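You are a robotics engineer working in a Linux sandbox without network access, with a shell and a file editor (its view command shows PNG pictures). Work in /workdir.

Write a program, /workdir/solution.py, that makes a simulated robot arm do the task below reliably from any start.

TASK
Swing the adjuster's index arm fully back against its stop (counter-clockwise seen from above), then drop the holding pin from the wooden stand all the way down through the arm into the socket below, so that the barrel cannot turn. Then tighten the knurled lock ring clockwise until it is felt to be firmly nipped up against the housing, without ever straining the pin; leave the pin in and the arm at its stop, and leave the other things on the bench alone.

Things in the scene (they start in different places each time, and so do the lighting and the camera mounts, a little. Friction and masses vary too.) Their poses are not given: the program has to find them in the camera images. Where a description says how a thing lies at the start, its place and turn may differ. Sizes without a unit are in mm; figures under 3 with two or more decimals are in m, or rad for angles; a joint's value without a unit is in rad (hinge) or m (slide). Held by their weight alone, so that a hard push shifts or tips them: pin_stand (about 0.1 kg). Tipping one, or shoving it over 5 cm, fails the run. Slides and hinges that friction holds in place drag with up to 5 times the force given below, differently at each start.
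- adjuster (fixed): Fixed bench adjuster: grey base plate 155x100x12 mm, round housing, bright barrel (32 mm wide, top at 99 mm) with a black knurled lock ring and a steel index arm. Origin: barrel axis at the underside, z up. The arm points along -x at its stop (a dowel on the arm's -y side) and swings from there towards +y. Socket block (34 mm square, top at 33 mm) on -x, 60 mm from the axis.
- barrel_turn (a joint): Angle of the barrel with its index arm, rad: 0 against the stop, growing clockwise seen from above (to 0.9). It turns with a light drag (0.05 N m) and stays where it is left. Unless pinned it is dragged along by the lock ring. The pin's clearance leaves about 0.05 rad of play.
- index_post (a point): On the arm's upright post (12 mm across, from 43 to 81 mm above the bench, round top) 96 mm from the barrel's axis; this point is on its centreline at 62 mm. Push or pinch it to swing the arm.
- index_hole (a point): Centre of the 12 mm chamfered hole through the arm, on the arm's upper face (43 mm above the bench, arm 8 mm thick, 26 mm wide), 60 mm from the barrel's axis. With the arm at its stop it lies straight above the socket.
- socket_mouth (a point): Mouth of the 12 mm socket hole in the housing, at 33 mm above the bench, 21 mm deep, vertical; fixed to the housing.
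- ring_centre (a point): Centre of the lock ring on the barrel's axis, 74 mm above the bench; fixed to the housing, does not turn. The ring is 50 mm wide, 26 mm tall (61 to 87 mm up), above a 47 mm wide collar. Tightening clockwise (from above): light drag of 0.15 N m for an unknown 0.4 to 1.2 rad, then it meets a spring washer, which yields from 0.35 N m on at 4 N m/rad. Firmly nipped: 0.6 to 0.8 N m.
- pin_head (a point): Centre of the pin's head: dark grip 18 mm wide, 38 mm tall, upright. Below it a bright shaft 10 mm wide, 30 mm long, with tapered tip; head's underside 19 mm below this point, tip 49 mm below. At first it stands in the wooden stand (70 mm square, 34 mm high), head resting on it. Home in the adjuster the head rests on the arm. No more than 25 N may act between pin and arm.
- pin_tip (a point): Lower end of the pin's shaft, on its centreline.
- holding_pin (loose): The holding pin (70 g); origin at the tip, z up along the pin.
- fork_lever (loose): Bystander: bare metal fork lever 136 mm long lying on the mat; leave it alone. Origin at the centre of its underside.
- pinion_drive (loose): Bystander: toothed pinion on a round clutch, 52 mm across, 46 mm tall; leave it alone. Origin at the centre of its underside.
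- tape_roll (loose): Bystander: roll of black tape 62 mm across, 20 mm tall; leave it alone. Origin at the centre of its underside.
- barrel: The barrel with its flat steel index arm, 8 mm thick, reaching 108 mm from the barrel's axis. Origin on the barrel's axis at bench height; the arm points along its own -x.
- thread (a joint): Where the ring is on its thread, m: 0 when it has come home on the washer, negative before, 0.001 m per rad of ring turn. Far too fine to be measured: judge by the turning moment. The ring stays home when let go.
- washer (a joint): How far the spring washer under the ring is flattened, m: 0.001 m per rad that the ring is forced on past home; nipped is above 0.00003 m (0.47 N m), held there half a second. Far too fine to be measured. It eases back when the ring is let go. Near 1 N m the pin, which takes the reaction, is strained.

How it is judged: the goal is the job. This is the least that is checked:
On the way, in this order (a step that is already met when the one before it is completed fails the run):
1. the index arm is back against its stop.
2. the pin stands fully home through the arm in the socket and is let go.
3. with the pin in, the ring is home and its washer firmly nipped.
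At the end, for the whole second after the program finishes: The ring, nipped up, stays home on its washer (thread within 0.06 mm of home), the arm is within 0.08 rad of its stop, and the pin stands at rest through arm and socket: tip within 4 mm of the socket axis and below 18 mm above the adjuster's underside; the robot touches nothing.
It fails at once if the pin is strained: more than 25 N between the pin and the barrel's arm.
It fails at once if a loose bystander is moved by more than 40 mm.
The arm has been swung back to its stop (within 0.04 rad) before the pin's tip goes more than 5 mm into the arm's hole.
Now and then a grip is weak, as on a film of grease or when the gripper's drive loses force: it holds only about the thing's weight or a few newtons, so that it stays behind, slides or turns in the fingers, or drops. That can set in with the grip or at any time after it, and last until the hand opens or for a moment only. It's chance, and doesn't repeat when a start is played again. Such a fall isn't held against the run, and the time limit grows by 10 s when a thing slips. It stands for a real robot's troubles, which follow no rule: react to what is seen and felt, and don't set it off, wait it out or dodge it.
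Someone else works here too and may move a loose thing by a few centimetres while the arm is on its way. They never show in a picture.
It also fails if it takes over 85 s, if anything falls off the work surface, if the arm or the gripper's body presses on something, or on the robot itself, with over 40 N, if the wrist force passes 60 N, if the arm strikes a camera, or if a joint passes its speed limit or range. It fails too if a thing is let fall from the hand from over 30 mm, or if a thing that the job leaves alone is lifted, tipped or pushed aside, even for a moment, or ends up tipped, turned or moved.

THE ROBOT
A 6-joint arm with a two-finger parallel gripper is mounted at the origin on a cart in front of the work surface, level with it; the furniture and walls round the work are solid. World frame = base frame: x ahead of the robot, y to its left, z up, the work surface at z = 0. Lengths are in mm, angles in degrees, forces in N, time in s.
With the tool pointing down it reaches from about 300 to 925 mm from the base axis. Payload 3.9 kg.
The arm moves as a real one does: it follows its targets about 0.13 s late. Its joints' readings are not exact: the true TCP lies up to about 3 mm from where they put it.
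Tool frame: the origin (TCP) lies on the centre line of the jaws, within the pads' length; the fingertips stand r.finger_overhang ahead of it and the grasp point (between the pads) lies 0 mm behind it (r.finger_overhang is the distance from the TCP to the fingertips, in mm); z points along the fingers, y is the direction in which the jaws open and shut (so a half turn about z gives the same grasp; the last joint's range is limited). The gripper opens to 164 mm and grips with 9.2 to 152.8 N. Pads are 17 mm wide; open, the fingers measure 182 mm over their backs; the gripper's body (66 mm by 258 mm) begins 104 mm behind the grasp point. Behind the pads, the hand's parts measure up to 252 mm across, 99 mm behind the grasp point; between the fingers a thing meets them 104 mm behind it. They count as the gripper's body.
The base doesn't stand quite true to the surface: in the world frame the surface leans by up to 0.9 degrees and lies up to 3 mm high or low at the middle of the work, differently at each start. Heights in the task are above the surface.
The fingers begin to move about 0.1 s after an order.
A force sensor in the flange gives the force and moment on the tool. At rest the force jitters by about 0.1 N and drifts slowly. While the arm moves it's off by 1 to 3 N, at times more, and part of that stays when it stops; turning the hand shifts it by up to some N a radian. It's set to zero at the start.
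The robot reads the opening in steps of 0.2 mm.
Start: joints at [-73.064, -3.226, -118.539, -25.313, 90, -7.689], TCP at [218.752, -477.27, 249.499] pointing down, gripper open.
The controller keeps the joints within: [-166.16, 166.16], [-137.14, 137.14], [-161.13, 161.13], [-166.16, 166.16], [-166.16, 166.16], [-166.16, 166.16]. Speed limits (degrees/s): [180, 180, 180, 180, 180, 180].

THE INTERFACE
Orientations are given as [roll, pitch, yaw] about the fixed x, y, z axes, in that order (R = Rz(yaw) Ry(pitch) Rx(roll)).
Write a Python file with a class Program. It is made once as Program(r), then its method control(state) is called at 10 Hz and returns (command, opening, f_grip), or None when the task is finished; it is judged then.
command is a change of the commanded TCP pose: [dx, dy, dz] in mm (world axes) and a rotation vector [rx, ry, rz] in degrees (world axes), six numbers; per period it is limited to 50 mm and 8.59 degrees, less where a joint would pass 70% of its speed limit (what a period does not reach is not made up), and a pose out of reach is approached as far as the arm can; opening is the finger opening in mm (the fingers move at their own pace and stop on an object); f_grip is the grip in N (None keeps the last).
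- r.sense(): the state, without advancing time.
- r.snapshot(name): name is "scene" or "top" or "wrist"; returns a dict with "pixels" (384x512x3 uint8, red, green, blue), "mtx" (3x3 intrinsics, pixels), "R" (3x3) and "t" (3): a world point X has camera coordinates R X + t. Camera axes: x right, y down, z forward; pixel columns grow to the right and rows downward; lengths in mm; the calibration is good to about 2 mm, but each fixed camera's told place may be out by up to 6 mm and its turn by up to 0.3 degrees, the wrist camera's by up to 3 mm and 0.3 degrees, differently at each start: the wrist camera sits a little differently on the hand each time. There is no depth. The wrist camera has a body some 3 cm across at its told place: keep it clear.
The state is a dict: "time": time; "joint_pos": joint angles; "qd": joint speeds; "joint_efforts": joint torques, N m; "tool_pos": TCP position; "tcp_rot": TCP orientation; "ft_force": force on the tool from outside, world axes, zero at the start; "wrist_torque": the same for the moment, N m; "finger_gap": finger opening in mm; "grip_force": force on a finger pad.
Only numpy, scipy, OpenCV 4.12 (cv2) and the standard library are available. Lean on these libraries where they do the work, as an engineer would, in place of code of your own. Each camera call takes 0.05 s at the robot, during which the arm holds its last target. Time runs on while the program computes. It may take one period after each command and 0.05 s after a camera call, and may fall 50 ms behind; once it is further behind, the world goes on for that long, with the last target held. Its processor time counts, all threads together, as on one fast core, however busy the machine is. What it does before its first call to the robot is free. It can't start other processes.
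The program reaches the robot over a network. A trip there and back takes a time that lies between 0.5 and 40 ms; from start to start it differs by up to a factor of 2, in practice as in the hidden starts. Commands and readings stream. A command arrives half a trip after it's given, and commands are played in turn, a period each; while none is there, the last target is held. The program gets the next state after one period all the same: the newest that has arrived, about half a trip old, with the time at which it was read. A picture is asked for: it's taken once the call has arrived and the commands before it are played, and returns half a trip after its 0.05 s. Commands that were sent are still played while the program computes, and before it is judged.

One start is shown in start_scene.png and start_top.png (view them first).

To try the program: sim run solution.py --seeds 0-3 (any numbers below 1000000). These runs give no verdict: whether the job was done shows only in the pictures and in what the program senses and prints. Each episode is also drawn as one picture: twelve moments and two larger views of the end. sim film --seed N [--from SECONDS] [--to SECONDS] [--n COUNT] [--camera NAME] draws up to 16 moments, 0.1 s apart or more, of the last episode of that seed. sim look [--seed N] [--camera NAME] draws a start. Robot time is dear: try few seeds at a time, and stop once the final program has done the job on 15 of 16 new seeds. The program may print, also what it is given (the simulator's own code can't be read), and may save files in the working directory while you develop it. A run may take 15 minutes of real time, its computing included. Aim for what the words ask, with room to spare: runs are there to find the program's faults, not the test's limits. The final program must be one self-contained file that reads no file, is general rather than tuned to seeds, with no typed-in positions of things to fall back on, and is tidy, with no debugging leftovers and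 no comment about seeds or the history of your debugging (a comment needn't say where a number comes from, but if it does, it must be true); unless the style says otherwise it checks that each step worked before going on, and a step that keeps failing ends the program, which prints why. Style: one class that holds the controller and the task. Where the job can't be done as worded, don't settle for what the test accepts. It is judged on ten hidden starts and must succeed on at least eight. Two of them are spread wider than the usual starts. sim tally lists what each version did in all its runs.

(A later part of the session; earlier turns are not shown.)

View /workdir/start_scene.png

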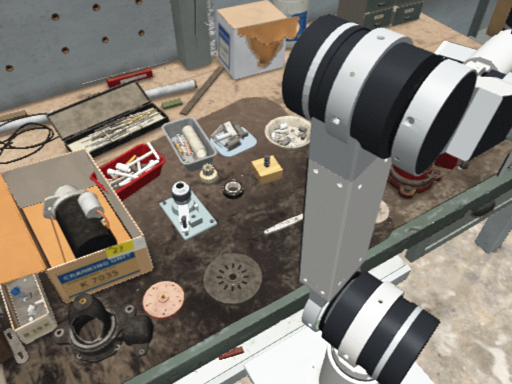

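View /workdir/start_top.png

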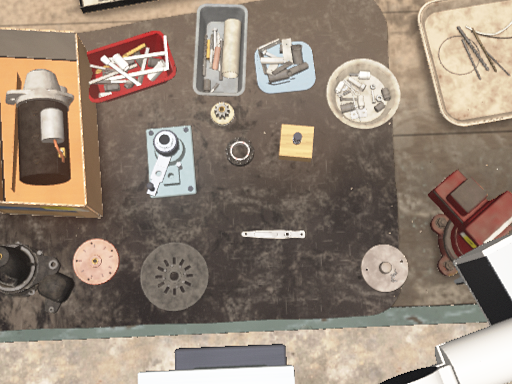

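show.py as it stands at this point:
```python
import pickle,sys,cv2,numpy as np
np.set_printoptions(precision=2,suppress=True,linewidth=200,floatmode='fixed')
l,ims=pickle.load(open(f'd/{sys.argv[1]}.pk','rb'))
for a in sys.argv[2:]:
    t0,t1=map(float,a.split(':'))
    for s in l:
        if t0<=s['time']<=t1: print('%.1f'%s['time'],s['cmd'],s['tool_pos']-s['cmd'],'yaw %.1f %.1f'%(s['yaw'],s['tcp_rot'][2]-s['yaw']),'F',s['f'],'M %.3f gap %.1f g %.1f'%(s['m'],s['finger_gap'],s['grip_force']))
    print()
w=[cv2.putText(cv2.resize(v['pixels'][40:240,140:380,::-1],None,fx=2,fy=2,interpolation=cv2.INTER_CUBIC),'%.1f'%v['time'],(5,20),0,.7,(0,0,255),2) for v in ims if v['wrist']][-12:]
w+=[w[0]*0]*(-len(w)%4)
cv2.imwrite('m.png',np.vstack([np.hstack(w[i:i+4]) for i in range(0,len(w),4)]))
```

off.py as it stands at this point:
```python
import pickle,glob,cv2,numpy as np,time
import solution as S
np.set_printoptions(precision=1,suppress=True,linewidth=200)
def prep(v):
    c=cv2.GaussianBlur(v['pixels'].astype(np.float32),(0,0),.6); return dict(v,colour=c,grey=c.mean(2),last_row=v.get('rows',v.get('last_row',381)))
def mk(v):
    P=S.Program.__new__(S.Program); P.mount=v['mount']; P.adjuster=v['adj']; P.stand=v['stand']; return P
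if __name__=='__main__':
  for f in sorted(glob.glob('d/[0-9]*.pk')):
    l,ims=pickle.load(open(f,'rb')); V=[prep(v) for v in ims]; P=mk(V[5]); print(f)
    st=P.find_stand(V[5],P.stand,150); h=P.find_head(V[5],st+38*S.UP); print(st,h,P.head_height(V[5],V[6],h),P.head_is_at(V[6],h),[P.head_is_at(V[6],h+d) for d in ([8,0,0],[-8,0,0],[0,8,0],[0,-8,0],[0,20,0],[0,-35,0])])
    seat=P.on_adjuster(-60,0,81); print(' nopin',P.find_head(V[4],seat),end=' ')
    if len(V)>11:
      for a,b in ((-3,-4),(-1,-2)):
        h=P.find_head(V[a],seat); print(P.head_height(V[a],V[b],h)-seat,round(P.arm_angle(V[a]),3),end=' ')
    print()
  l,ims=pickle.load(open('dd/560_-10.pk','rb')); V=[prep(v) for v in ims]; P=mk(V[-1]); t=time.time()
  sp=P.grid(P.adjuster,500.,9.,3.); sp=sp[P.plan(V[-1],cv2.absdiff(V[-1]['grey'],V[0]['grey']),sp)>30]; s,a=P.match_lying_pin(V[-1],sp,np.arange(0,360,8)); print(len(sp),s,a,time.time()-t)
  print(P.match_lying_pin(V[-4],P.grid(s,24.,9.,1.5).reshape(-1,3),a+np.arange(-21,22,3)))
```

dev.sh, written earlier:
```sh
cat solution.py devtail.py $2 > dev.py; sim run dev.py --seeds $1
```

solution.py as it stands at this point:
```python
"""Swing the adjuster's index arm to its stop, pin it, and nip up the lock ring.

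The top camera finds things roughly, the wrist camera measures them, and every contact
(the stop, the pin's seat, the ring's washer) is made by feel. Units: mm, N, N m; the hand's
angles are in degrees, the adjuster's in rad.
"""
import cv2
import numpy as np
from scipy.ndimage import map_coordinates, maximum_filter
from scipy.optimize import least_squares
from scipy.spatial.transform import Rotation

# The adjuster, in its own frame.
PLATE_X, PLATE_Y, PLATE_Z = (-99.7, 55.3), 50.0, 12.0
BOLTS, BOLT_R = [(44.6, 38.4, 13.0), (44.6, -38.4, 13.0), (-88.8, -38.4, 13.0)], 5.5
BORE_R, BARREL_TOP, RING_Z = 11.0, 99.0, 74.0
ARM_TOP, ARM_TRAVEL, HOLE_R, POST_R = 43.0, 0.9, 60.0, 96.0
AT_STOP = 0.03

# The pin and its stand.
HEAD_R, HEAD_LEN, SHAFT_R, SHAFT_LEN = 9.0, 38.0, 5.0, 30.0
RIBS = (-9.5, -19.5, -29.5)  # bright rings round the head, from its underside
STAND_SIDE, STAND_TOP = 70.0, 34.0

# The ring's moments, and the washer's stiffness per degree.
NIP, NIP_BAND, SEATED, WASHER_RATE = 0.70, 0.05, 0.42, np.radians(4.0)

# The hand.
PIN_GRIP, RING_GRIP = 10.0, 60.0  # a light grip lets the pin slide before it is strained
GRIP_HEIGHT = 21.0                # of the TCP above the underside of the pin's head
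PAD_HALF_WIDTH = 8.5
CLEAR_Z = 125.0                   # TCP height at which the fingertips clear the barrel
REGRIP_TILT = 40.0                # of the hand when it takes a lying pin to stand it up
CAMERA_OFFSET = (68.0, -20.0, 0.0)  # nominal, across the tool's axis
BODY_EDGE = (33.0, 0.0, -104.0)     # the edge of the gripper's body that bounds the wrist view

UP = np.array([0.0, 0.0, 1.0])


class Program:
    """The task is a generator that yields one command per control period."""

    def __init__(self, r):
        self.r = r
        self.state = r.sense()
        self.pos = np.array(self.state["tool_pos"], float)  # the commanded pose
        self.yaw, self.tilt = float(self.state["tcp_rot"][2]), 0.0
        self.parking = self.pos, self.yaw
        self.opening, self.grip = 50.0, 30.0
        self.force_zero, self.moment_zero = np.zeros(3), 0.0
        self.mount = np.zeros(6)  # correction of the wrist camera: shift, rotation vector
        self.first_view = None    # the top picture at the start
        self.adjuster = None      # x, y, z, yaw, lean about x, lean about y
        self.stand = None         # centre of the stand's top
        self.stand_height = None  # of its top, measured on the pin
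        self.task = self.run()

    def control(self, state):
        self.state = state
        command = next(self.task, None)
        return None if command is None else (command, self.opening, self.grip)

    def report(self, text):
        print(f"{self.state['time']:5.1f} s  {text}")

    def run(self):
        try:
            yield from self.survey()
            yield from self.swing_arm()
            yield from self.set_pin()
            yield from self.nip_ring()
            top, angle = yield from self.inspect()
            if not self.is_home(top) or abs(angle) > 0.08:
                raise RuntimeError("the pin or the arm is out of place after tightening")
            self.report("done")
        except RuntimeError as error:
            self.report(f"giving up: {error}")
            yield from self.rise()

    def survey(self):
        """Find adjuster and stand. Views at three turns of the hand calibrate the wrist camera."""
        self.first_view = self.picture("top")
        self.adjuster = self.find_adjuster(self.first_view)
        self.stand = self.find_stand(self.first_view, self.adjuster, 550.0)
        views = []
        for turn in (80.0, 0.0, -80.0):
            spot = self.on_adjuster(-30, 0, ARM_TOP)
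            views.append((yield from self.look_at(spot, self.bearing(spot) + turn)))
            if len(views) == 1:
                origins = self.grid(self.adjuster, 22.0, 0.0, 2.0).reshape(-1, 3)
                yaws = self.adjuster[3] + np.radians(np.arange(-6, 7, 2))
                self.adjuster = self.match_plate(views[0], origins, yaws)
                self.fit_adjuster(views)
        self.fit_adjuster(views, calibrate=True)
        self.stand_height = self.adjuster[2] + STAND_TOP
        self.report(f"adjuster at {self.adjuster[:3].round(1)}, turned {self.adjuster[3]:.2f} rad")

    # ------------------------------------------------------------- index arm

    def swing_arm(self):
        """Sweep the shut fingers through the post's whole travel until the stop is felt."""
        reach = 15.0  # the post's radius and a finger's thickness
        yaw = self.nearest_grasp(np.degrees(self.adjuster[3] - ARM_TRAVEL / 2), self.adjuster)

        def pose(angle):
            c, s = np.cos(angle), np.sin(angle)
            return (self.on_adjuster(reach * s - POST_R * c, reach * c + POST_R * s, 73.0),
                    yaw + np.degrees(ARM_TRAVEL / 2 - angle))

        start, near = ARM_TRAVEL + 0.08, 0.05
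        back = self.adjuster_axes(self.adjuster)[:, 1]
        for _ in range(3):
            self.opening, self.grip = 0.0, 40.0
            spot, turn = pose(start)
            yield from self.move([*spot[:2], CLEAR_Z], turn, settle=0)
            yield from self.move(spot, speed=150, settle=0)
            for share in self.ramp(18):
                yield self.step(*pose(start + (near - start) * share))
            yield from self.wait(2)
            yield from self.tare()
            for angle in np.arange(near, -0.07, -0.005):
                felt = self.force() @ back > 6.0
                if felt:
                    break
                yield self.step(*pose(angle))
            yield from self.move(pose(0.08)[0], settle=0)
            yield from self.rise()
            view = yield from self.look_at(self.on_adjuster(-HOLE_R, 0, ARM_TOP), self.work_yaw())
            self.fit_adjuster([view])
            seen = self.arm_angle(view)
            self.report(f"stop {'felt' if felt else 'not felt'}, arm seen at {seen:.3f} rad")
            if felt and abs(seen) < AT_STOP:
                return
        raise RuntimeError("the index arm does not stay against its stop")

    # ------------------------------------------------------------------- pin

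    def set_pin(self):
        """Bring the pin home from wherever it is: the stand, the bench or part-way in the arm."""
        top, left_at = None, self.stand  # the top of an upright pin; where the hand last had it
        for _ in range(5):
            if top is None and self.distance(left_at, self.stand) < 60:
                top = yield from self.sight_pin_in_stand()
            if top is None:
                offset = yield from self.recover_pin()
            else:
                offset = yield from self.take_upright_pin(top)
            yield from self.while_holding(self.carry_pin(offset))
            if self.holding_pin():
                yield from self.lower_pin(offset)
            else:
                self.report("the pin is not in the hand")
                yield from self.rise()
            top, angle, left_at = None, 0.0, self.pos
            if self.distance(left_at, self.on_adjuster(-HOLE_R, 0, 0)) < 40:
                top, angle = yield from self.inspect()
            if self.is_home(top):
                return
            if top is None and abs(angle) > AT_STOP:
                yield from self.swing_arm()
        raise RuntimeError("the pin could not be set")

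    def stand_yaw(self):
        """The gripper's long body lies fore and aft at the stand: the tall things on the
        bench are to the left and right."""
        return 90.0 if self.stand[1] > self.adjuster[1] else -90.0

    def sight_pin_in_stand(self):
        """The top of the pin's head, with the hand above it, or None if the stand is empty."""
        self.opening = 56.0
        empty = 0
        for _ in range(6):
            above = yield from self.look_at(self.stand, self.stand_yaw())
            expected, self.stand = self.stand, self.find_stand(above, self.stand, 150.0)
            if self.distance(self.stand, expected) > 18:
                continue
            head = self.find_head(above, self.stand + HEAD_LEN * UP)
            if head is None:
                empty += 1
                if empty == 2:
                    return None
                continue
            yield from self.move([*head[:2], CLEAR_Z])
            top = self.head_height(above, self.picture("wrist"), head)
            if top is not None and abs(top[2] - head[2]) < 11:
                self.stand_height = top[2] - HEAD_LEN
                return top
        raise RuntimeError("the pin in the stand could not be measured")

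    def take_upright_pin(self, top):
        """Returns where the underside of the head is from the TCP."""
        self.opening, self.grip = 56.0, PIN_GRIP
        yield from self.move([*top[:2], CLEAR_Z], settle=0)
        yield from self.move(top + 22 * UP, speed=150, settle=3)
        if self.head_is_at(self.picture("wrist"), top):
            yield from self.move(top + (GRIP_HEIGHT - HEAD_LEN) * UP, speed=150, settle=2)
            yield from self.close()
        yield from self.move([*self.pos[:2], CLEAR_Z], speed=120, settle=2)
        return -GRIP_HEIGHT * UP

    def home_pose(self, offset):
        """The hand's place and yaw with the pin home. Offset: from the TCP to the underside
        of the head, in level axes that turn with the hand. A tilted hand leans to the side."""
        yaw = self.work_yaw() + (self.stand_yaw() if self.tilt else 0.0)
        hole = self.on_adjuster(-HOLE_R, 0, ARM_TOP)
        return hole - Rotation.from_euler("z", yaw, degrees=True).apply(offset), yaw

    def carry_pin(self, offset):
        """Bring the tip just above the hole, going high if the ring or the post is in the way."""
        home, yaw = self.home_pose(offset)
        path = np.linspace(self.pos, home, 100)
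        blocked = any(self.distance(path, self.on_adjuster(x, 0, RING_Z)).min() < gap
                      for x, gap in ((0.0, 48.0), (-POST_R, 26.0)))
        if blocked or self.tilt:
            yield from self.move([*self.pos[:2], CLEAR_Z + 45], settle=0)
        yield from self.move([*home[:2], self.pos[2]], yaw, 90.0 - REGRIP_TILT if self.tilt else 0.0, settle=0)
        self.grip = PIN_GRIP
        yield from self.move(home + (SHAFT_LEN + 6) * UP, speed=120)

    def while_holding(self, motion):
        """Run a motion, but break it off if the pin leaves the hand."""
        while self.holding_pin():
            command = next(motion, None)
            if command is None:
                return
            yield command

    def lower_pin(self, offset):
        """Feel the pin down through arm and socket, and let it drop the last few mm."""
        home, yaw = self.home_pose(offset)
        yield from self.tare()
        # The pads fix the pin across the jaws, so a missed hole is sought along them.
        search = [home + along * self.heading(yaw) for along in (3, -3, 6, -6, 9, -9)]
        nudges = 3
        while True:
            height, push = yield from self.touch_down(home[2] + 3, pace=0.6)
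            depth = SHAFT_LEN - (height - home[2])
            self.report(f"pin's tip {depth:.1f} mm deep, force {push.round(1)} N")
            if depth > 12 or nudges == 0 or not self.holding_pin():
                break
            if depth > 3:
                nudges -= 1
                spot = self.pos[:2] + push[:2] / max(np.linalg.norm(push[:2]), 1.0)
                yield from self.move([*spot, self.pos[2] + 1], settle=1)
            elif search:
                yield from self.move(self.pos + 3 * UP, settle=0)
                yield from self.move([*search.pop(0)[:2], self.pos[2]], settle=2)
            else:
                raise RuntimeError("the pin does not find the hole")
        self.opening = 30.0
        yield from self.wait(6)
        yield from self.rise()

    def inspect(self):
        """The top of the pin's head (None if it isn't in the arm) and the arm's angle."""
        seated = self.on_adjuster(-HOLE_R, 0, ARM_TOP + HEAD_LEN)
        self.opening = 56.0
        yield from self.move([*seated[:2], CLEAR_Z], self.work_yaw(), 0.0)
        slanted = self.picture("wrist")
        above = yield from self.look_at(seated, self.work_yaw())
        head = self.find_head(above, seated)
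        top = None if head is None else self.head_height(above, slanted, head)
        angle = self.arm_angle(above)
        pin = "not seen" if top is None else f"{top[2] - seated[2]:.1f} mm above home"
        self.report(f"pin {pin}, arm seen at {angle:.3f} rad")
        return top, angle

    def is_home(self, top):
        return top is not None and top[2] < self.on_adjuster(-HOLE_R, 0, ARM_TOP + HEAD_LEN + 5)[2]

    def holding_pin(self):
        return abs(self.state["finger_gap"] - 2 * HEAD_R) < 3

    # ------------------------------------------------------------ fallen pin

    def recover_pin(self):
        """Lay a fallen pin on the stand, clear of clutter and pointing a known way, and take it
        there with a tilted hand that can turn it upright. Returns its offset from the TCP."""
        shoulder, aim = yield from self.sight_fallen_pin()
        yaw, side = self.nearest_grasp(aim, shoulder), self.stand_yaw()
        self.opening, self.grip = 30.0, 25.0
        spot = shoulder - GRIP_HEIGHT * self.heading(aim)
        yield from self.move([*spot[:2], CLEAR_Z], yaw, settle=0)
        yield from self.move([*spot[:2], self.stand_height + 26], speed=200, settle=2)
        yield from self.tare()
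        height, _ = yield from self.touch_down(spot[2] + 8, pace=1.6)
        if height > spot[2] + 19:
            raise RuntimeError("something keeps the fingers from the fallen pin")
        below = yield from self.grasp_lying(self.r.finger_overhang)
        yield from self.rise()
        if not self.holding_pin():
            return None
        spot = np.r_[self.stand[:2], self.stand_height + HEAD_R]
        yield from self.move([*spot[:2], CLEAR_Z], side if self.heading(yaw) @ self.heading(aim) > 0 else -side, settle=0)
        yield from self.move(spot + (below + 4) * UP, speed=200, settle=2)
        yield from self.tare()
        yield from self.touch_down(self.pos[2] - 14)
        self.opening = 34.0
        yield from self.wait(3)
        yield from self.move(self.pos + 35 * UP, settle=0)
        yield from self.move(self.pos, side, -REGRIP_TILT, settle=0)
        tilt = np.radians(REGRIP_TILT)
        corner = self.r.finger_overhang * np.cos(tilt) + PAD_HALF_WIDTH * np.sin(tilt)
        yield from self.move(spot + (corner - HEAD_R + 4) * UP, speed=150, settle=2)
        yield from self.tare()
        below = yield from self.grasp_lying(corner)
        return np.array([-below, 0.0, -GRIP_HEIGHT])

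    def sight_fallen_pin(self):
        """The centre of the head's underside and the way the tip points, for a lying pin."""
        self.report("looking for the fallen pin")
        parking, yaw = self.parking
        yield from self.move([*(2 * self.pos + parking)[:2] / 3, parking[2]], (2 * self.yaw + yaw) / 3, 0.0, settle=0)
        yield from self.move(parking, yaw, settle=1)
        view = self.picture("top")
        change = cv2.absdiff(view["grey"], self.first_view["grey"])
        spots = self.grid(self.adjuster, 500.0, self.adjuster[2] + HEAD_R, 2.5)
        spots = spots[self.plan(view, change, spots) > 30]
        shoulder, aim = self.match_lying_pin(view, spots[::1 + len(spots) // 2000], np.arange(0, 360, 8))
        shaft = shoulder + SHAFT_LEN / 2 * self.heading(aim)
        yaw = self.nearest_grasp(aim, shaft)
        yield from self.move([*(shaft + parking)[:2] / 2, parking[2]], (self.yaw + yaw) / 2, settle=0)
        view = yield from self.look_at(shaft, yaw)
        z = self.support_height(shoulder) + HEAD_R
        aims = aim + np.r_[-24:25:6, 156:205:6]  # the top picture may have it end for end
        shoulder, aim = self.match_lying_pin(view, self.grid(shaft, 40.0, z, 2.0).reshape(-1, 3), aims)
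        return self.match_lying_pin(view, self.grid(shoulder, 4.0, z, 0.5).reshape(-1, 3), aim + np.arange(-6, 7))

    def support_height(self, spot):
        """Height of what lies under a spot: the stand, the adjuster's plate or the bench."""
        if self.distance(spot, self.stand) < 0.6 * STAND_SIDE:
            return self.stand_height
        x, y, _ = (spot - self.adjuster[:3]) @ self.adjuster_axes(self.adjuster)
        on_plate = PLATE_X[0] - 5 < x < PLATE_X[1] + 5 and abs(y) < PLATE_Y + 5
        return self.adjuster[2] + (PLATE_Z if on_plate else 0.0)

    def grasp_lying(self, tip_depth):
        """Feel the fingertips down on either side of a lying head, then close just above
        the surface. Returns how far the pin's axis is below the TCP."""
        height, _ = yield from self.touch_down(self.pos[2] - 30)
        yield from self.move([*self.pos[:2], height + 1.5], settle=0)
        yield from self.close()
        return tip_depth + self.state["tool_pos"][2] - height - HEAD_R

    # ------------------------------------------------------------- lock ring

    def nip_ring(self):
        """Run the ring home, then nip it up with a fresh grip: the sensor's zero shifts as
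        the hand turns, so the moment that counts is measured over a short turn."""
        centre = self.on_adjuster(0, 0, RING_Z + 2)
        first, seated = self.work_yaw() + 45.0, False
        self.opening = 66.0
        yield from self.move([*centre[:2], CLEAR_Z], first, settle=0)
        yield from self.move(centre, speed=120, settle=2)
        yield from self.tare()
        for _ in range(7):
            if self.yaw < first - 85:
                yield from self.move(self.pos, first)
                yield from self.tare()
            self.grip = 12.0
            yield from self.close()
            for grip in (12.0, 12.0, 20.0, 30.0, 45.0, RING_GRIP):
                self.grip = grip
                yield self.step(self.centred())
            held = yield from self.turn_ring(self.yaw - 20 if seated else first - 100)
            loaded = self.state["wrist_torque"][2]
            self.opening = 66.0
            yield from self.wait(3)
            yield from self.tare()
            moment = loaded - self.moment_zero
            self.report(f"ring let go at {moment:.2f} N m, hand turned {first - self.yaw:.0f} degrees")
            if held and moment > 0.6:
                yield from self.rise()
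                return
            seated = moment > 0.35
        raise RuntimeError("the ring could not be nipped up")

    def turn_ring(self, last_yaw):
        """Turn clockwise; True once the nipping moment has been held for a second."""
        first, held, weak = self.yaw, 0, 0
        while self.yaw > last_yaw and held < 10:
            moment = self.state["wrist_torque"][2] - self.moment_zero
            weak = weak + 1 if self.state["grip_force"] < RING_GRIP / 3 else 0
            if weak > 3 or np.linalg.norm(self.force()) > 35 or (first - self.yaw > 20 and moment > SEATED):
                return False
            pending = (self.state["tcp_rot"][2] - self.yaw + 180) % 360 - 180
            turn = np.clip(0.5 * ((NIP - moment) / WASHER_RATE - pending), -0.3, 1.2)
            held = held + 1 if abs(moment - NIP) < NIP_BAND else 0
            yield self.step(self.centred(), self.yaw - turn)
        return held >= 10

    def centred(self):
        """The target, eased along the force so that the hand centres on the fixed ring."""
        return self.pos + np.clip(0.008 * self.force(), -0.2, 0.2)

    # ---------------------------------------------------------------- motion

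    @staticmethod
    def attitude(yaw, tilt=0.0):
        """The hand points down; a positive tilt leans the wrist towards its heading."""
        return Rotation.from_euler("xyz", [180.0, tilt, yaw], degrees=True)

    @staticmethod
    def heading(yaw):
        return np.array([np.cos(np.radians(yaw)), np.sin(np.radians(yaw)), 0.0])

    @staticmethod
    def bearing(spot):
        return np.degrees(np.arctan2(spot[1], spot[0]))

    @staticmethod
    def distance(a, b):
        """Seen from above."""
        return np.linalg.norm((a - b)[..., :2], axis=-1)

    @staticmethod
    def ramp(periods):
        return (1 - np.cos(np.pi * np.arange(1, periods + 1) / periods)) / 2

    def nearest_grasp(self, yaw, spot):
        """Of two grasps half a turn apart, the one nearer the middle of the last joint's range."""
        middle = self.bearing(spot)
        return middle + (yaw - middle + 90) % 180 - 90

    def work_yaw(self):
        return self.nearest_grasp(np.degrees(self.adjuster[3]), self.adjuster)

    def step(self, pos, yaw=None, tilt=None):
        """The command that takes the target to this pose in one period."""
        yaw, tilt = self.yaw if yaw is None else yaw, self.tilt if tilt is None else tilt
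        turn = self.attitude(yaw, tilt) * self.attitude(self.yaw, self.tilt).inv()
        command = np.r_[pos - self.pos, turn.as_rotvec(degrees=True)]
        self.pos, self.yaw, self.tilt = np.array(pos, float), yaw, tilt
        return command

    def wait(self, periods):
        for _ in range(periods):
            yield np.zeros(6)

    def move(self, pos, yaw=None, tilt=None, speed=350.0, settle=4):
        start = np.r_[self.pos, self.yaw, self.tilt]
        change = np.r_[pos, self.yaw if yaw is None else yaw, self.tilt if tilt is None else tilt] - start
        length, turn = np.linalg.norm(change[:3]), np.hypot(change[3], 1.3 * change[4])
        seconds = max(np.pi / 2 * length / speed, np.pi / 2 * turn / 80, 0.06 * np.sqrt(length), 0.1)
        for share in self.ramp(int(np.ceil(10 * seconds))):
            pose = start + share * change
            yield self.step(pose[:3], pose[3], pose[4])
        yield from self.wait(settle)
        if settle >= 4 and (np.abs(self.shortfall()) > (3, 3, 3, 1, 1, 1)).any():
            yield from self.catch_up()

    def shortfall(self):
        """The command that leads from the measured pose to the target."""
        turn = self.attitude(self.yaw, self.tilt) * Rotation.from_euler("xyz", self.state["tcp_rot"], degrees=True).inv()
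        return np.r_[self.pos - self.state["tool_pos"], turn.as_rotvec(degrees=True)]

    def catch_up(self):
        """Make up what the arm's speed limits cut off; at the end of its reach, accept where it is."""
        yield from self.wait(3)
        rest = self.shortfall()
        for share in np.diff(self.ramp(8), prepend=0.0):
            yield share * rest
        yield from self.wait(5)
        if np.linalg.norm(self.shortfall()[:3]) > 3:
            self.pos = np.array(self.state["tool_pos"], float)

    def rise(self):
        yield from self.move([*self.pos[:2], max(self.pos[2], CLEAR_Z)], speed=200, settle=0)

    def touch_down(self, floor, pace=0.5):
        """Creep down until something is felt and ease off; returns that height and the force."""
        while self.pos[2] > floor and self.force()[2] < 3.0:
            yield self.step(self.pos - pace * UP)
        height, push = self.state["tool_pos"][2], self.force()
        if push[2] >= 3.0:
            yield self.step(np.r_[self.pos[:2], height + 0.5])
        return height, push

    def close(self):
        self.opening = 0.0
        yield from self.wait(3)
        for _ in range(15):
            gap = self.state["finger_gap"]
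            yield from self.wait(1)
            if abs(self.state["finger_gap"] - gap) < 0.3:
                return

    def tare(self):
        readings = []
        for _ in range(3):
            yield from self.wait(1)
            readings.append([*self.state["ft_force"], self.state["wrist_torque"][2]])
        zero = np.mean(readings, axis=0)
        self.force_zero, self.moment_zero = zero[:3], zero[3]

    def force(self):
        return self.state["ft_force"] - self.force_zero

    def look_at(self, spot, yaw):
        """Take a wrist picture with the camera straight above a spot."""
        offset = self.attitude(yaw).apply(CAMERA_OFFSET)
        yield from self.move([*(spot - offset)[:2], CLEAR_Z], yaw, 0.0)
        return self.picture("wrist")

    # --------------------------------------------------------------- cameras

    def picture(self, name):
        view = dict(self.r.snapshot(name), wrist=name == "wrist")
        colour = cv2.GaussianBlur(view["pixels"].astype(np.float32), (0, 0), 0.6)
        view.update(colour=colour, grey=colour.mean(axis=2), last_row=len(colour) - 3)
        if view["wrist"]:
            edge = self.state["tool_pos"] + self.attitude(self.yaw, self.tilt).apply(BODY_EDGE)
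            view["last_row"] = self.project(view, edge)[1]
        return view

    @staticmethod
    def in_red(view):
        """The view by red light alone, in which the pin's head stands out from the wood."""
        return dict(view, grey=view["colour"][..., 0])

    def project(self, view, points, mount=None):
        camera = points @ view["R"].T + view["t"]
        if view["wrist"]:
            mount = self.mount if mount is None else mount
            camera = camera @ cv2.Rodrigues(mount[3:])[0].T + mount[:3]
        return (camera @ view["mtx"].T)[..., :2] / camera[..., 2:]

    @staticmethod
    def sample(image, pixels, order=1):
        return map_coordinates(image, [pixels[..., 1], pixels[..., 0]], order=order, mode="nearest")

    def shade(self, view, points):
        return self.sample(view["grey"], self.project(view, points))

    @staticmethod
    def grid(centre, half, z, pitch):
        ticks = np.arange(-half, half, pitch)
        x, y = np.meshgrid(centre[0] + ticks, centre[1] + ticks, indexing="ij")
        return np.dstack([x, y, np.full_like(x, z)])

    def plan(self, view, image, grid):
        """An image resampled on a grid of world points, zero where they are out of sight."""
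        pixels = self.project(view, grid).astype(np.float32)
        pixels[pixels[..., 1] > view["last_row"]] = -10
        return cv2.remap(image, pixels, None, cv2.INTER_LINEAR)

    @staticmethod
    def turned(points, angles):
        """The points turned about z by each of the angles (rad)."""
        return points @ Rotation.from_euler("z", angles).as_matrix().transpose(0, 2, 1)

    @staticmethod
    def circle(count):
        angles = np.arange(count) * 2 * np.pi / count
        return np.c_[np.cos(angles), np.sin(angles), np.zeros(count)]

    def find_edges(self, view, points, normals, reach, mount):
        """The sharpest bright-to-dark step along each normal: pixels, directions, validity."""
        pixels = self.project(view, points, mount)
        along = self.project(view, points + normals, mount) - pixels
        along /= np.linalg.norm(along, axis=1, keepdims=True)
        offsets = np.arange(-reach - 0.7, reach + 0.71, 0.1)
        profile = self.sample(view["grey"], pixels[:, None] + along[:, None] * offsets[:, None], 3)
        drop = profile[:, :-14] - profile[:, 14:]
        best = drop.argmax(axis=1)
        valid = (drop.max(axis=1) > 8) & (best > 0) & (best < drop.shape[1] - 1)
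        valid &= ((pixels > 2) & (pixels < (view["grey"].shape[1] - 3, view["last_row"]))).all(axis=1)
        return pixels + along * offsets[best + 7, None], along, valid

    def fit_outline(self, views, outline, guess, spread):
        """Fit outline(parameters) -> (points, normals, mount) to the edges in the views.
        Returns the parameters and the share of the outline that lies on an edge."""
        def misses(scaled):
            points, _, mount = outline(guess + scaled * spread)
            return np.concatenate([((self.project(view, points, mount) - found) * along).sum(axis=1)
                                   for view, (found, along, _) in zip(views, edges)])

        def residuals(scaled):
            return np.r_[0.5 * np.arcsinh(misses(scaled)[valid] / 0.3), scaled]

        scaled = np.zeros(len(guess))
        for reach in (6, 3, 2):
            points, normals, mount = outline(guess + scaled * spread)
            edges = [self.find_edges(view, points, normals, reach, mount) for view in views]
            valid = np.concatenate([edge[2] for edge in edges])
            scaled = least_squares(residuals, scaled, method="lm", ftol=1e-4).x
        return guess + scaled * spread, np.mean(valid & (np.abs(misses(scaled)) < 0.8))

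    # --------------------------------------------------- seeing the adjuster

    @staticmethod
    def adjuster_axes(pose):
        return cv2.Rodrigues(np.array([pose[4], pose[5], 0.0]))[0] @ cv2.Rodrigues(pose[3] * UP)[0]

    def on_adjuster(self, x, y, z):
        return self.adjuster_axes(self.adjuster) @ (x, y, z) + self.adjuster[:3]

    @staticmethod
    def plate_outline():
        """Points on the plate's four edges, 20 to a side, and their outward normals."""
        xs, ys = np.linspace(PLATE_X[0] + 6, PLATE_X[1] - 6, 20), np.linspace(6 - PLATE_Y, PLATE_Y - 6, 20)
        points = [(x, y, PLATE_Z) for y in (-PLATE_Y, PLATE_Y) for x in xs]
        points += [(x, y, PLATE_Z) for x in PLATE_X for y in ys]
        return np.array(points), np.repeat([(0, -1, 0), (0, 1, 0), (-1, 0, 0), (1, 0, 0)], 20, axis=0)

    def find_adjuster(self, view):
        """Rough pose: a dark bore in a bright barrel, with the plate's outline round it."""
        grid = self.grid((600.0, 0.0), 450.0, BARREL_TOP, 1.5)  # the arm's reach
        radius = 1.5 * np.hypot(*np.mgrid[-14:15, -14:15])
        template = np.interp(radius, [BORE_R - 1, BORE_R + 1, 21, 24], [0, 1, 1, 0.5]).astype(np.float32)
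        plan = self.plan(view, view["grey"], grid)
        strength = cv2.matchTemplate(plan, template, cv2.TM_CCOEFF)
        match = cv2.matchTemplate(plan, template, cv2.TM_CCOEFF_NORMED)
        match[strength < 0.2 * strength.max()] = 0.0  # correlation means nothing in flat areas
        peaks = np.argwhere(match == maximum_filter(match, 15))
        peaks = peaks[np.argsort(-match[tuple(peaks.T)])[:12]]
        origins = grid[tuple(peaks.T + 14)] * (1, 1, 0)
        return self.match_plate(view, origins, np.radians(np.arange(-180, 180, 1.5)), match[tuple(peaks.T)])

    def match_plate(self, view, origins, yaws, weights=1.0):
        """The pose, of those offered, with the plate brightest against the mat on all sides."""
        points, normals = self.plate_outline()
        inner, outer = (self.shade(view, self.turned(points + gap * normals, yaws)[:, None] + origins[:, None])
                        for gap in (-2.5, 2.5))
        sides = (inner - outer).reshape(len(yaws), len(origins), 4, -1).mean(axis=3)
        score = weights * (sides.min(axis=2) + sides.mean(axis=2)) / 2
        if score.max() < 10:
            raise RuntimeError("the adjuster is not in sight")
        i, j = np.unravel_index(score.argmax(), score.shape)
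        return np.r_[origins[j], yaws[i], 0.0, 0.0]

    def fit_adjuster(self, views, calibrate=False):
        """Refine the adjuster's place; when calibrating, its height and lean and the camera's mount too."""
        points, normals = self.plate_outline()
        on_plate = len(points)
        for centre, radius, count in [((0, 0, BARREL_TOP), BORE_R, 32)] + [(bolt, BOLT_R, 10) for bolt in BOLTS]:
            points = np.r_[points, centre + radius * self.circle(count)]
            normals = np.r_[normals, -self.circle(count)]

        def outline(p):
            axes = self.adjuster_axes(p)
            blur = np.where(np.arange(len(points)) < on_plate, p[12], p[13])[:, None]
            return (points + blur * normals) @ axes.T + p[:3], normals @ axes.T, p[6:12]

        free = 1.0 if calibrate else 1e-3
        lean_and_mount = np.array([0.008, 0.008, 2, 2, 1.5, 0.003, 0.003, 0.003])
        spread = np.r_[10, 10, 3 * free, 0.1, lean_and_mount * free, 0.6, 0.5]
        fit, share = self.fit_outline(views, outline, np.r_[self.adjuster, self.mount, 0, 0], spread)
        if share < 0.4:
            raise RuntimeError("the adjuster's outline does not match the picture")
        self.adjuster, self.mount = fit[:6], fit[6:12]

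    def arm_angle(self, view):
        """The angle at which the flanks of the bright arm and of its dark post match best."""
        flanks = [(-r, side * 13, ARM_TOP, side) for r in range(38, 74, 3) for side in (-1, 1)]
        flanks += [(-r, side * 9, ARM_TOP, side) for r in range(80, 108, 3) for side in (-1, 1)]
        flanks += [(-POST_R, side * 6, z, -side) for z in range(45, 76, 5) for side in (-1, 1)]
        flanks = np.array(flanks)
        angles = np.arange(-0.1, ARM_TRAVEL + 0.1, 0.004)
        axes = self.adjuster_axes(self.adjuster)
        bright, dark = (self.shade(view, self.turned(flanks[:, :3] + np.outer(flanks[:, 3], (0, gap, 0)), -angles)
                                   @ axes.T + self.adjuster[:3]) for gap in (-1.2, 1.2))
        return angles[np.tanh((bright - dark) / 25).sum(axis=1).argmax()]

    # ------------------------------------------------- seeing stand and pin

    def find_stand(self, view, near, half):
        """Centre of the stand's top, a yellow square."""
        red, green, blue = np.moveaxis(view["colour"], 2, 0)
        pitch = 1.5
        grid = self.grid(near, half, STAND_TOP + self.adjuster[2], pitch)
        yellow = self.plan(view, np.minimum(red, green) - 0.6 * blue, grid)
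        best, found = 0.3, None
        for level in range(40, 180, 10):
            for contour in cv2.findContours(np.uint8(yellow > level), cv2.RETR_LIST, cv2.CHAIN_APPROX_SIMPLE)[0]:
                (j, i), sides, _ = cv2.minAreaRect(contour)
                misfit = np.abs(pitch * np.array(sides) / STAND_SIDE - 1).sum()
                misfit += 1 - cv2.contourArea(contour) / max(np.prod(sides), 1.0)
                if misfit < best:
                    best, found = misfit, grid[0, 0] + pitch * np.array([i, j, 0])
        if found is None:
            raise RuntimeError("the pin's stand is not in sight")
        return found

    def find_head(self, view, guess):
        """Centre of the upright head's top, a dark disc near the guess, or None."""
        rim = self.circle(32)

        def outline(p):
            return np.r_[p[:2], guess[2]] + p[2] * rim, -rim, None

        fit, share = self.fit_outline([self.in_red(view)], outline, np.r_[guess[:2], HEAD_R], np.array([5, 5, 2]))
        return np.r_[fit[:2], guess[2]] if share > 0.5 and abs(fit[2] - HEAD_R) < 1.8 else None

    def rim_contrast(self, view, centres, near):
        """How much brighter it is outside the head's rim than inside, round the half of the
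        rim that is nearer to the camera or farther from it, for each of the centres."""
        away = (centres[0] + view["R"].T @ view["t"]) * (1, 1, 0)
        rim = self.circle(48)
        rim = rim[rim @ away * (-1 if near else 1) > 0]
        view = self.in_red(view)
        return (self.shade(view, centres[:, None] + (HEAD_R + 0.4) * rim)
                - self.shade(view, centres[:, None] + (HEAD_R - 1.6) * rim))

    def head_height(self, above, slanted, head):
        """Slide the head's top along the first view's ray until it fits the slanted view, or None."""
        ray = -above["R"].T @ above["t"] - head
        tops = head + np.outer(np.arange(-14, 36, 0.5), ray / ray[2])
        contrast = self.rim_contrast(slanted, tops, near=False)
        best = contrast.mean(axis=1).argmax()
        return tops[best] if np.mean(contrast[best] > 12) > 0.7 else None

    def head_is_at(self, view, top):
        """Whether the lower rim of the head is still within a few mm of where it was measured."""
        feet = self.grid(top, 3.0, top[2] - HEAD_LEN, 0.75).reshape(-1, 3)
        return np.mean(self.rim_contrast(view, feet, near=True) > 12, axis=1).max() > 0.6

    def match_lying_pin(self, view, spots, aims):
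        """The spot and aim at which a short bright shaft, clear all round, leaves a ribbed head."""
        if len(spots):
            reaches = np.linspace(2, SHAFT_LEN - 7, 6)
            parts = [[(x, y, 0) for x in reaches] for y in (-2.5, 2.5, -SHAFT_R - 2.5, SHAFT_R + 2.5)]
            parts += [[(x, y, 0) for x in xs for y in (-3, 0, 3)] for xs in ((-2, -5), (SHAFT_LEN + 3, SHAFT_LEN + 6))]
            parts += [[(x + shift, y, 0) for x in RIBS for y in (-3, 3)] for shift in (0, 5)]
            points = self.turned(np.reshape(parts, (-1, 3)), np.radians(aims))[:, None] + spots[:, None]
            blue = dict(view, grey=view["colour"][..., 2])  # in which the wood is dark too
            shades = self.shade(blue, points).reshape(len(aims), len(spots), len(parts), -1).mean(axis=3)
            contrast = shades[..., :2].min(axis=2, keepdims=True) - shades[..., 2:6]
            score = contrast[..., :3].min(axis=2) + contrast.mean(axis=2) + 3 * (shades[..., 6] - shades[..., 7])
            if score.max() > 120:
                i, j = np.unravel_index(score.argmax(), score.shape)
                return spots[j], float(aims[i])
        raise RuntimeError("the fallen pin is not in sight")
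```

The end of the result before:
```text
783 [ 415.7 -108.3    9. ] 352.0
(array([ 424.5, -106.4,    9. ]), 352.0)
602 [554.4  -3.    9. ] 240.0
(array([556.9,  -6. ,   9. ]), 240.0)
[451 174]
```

```bash
cd /workdir; sh dev.sh 11-14 drop1.py
```

```text
seed 11: stopped at 38.34 s: the force at the wrist passed 60 N (38.34 s, 0.29 s of it while the program computed)
  peaks (forces smoothed over 0.04 s; joint_speed as a share of its limit): {'wrist_N': 60.02, 'joint_speed': 0.49}
  printed:
    tag 542_-20
      7.6 s  adjuster at [553.2 -18.1  -3.2], turned -0.48 rad
     13.8 s  stop felt, arm seen at 0.000 rad
     21.2 s  the pin is not in the hand
     23.0 s  pin not seen, arm seen at 0.000 rad
     23.0 s  looking for the fallen pin
     33.1 s  grasp at [ 377.  -149.5   17.5] yaw 53
     33.7 s  below 3.7 z 18.4 gap 15.8 q [ -32.   21. -155.  -86.   90.  -85.]
seed 12: ran (76.38 s, 0.33 s of it while the program computed)
  peaks (forces smoothed over 0.04 s; joint_speed as a share of its limit): {'wrist_N': 22.6, 'joint_speed': 0.58}
  printed:
    tag 650_82
      7.8 s  adjuster at [651.8  79.6   2.6], turned -0.33 rad
     14.0 s  stop felt, arm seen at 0.000 rad
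     21.5 s  the pin is not in the hand
     21.6 s  looking for the fallen pin
     32.4 s  grasp at [545.2 -38.3  18.4] yaw 57
     34.1 s  below 3.1 z 15.6 gap 17.4 q [ -11.   28. -132.  -71.   90.  -68.]
     43.5 s  grasp at [ 418.3 -263.1   53.5] yaw -90
     45.1 s  below 6.5 z 51.4 gap 17.1 q [ -20.   48. -150. -124.   53.   65.]
     55.4 s  pin's tip 26.6 mm deep, force [-0.1 -0.9 -0.5] N
     60.2 s  pin 0.0 mm above home, arm seen at 0.000 rad
     69.2 s  ring let go at 0.44 N m, hand turned 62 degrees
     72.5 s  ring let go at 0.70 N m, hand turned 68 degrees
     75.0 s  pin 0.0 mm above home, arm seen at 0.048 rad
     75.0 s  done
seed 13: ran (55.78 s, 0.25 s of it while the program computed)
  peaks (forces smoothed over 0.04 s; joint_speed as a share of its limit): {'wrist_N': 29.07, 'joint_speed': 0.48}
  printed:
    tag 604_46
      7.7 s  adjuster at [596.5  43.3   1. ], turned -0.25 rad
     13.9 s  stop felt, arm seen at 0.000 rad
     21.5 s  the pin is not in the hand
     21.6 s  looking for the fallen pin
     31.7 s  grasp at [420.6 -43.7  17.5] yaw -56
     33.4 s  below 3.7 z 14.9 gap 17.4 q [ -16.   23. -152.  -85.   90.   40.]
     39.9 s  grasp at [ 544.4 -254.4   49.4] yaw -90
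     41.2 s  below 6.8 z 49.1 gap 17.1 q [ -14.   43. -131.  -96.   51.   72.]
     41.9 s  the pin is not in the hand
     54.3 s  giving up: the pin in the stand could not be measured
seed 14: ran (74.45 s, 0.62 s of it while the program computed)
  peaks (forces smoothed over 0.04 s; joint_speed as a share of its limit): {'wrist_N': 28.84, 'joint_speed': 0.48}
  printed:
    tag 590_-44
      7.6 s  adjuster at [594.2 -51.7   0.6], turned 0.36 rad
     14.2 s  stop felt, arm seen at 0.000 rad
     22.5 s  the pin is not in the hand
     22.6 s  looking for the fallen pin
     33.2 s  grasp at [ 518.4 -166.2   16.4] yaw 68
     34.8 s  below 3.7 z 14.6 gap 17.4 q [ -25.   28. -133.  -71.   90.  -93.]
     43.5 s  grasp at [ 471.  -290.8   51.5] yaw -90
     44.9 s  below 6.9 z 50.8 gap 17.1 q [ -21.   46. -141. -113.   53.   64.]
     55.3 s  pin's tip 26.0 mm deep, force [-0.8 -0.3 -0.2] N
     60.1 s  pin -0.5 mm above home, arm seen at 0.000 rad
     67.3 s  ring let go at 0.45 N m, hand turned 41 degrees
     70.6 s  ring let go at 0.73 N m, hand turned 47 degrees
     73.1 s  pin 0.5 mm above home, arm seen at 0.048 rad
     73.1 s  done
seed 11 drawn, picture: /workdir/pics/film_20_11.png
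seed 12 drawn, picture: /workdir/pics/film_20_12.png
seed 13 drawn, picture: /workdir/pics/film_20_13.png
seed 14 drawn, picture: /workdir/pics/film_20_14.png
4 run
```

```bash
cd /workdir; python3 show.py 604_46 41:42.2 | cut -c1-160; sim film --seed 11 --from 32 --to 38.3 --n 12 --camera scene
```

View /workdir/m.png

View /workdir/pics/film_20_11.png

```text
41.0 [ 544.41 -254.40   49.09] [ 0.61 -0.55  0.31] yaw -90.0 -0.0 F [ 0.92 -0.15  0.11] M 0.002 gap 28.0 g 0.0
41.1 [ 544.41 -254.40   49.09] [ 0.46 -0.47  0.42] yaw -90.0 -0.0 F [ 0.66  0.06 -0.40] M 0.022 gap 17.1 g 25.0
41.2 [ 544.41 -254.40   55.08] [ 0.35 -0.42 -5.56] yaw -90.0 -0.0 F [ 0.64  0.17 -0.38] M 0.002 gap 17.1 g 25.0
41.3 [ 544.41 -254.40   71.85] [  0.20  -0.28 -22.13] yaw -90.0 0.0 F [ 0.22  0.27 -2.25] M -0.014 gap 17.1 g 25.0
41.4 [ 544.41 -254.40   96.09] [ -0.14  -0.13 -42.65] yaw -90.0 0.1 F [ 0.31  0.34 -4.28] M -0.023 gap 17.1 g 25.0
41.5 [ 544.41 -254.40  123.00] [ -0.06  -0.15 -57.46] yaw -90.0 0.1 F [ 0.45  0.12 -3.68] M -0.037 gap 17.1 g 25.0
41.6 [ 544.41 -254.40  147.24] [  0.31  -0.24 -61.47] yaw -90.0 0.1 F [-0.44 -0.19 -3.64] M -0.027 gap 17.1 g 25.0
41.7 [ 544.41 -254.40  164.01] [ -0.02  -0.15 -53.78] yaw -90.0 0.1 F [-0.40  0.18 -2.23] M -0.031 gap 17.1 g 25.0
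41.8 [ 544.41 -254.40  170.00] [ -0.16  -0.15 -35.27] yaw -90.0 0.1 F [ 0.26 -0.21  0.60] M -0.009 gap 17.1 g 25.0
41.9 [ 544.41 -254.40  170.00] [ -0.04  -0.20 -15.26] yaw -90.0 -0.0 F [0.78 0.89 2.87] M -0.012 gap 5.6 g 0.0
42.0 [ 544.01 -253.02  169.09] [ 0.22 -1.54 -3.27] yaw -90.0 -0.0 F [0.35 0.33 1.51] M -0.023 gap 0.7 g 0.0
42.1 [ 542.83 -249.00  166.43] [ 1.25 -5.46  2.85] yaw -90.0 0.0 F [0.93 0.06 0.28] M -0.029 gap 0.4 g 0.0

picture: /workdir/pics/part_1_11.png
```

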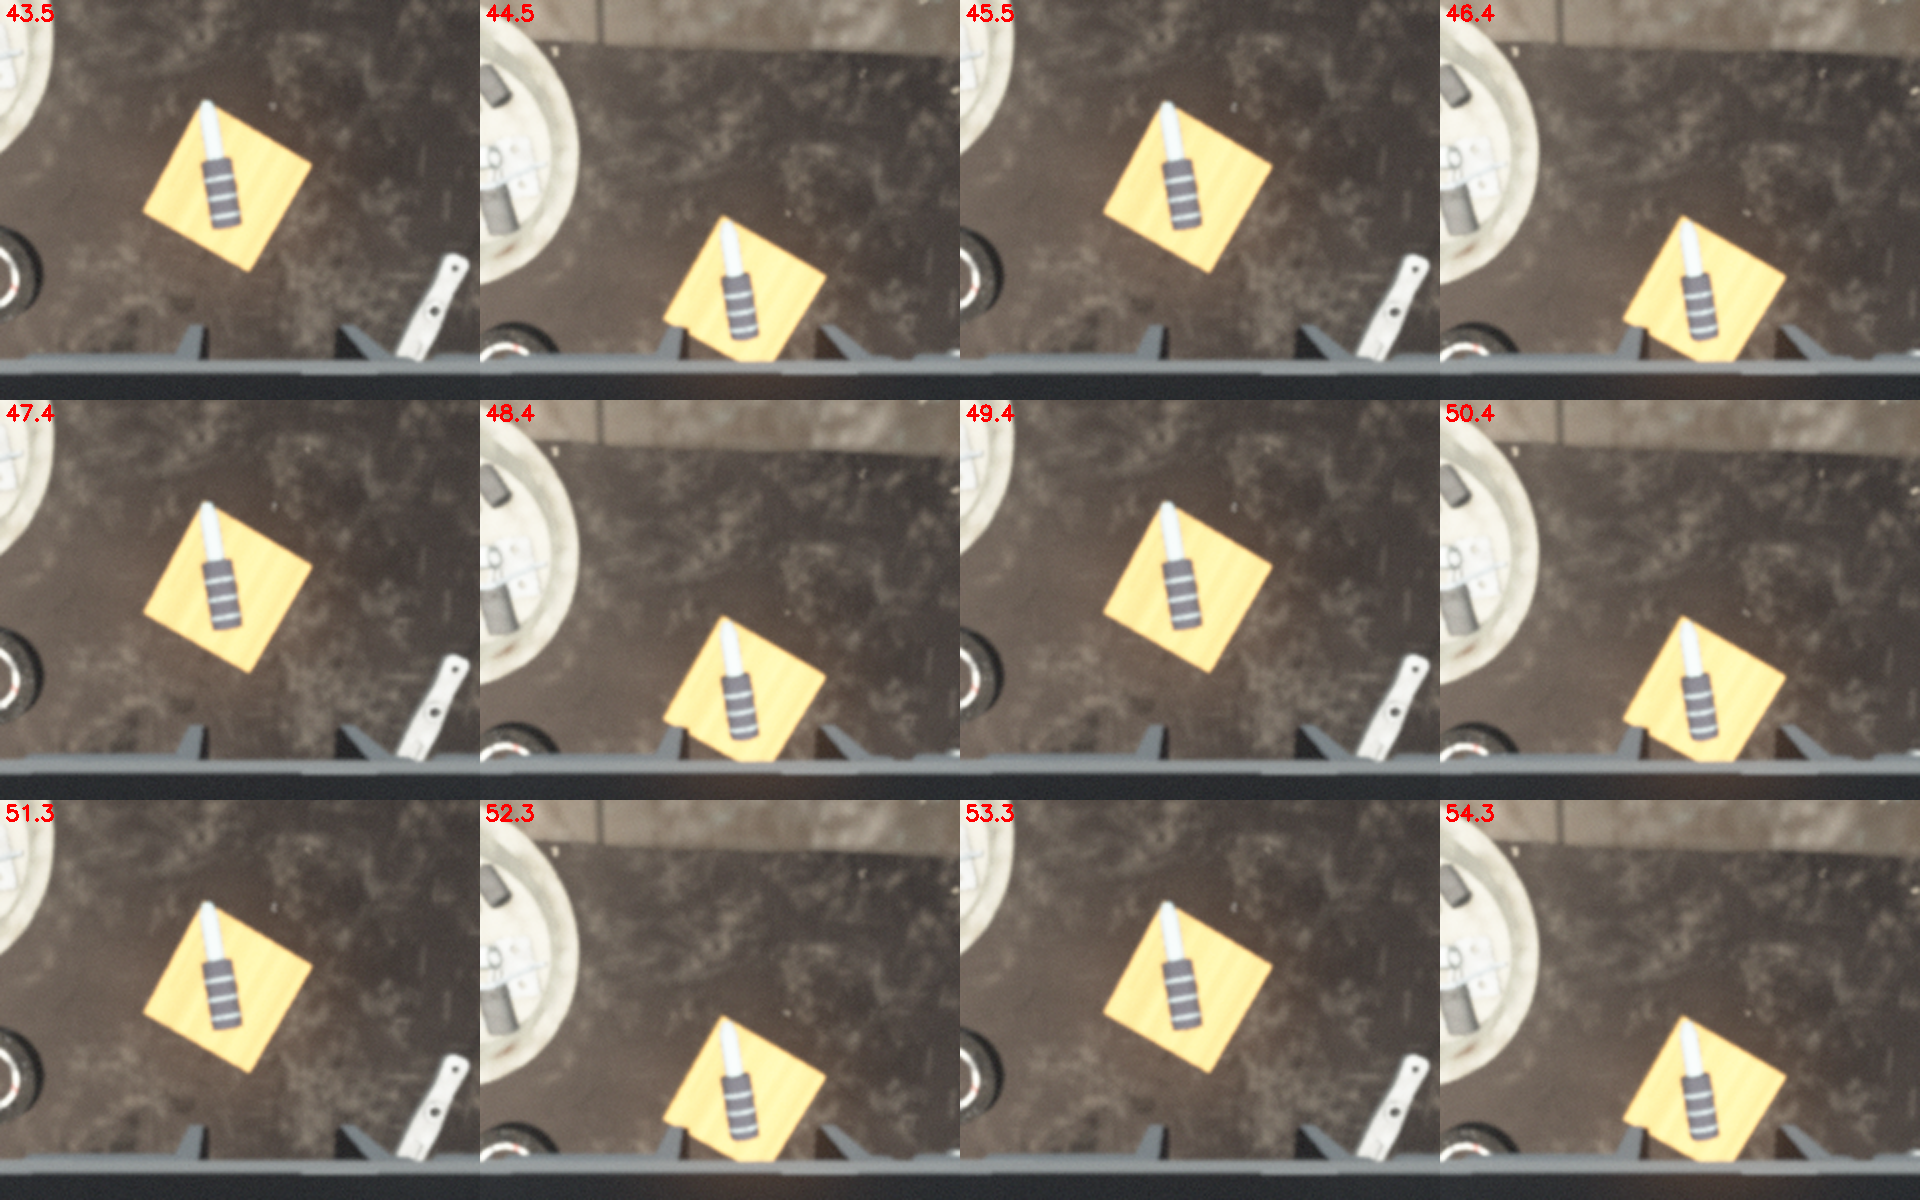

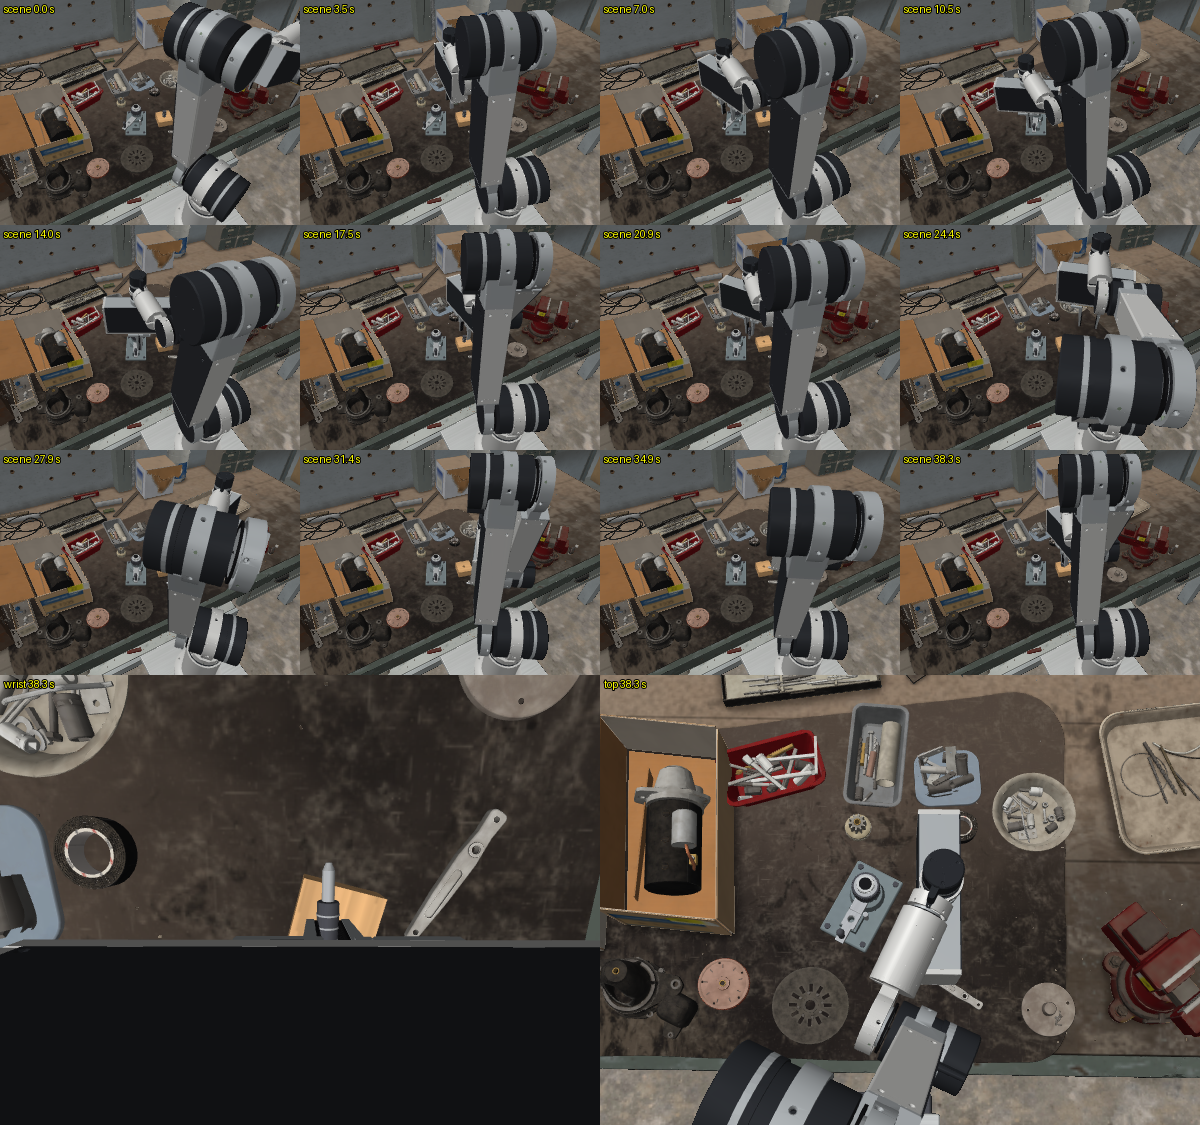

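```bash
cd /workdir; cat > ed4.py <<'E'
s=open('solution.py').read()
def rep(a,b):
    global s
    assert s.count(a)==1,a
    s=s.replace(a,b)
rep("share > 0.5 and","share > 0.75 and")
rep('''spot + (below + 4) * UP, speed=200, settle=2)
        yield from self.tare()
        yield from self.touch_down(self.pos[2] - 14)''','''spot + (below + 12) * UP, speed=200, settle=2)
        yield from self.tare()
        yield from self.touch_down(self.pos[2] - 22, pace=0.8)''')
rep("self.pos[2] + 1], settle=1)","self.pos[2] + 1], settle=3)")
open('solution.py','w').write(s)
E
python3 ed4.py; python3 - <<'E'
from off import *
l,ims=pickle.load(open('d/604_46.pk','rb')); v=prep(ims[-2]); P=mk(v); print(P.find_head(v,P.stand+38*S.UP))
E
cat > miss.py <<'E'
_B2=Program
class Program(_B2):
    def home_pose(s,o):
        h,y=super().home_pose(o); e=[(-6.5,0),(3,1.5)][int(s.adjuster[0])%2 if 0 else int(s.stand[1]<-250)]
        s.report(f'error {e}')
        return h+e[0]*s.heading(y)+e[1]*s.heading(y+90),y
E
sh dev.sh 4-5 miss.py
```

```text
None
seed 4: ran (45.0 s, 0.08 s of it while the program computed)
  peaks (forces smoothed over 0.04 s; joint_speed as a share of its limit): {'wrist_N': 12.16, 'joint_speed': 0.48}
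  printed:
    tag 582_-12
      7.6 s  adjuster at [588.2 -14.5  -0.1], turned -0.42 rad
     13.7 s  stop felt, arm seen at 0.000 rad
     20.0 s  error (3, 1.5)
     22.2 s  error (3, 1.5)
     28.1 s  pin's tip 26.3 mm deep, force [-6.3 -2.4  1.4] N
     30.9 s  pin 1.0 mm above home, arm seen at 0.008 rad
     37.8 s  ring let go at 0.48 N m, hand turned 38 degrees
     41.1 s  ring let go at 0.71 N m, hand turned 44 degrees
     43.6 s  pin 0.5 mm above home, arm seen at 0.044 rad
     43.6 s  done
seed 5: ran (45.98 s, 0.09 s of it while the program computed)
  peaks (forces smoothed over 0.04 s; joint_speed as a share of its limit): {'wrist_N': 15.38, 'joint_speed': 0.48}
  printed:
    tag 579_-40
      7.5 s  adjuster at [581.9 -38.   -1.2], turned -0.22 rad
     13.7 s  stop felt, arm seen at 0.000 rad
     20.3 s  error (-6.5, 0)
     22.7 s  error (-6.5, 0)
     26.2 s  pin's tip 11.0 mm deep, force [0.6 0.1 4.9] N
     27.4 s  pin's tip 11.3 mm deep, force [-0.4  0.1  7.5] N
     28.5 s  pin's tip 11.2 mm deep, force [0.1 0.1 5.7] N
     29.6 s  pin's tip 11.1 mm deep, force [ 0.2 -0.2  3.6] N
     32.3 s  pin 0.0 mm above home, arm seen at 0.008 rad
     38.7 s  ring let go at 0.54 N m, hand turned 31 degrees
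     42.1 s  ring let go at 0.73 N m, hand turned 38 degrees
     44.6 s  pin 0.0 mm above home, arm seen at 0.036 rad
     44.6 s  done
seed 4 drawn, picture: /workdir/pics/film_22_4.png
seed 5 drawn, picture: /workdir/pics/film_22_5.png
2 run
```

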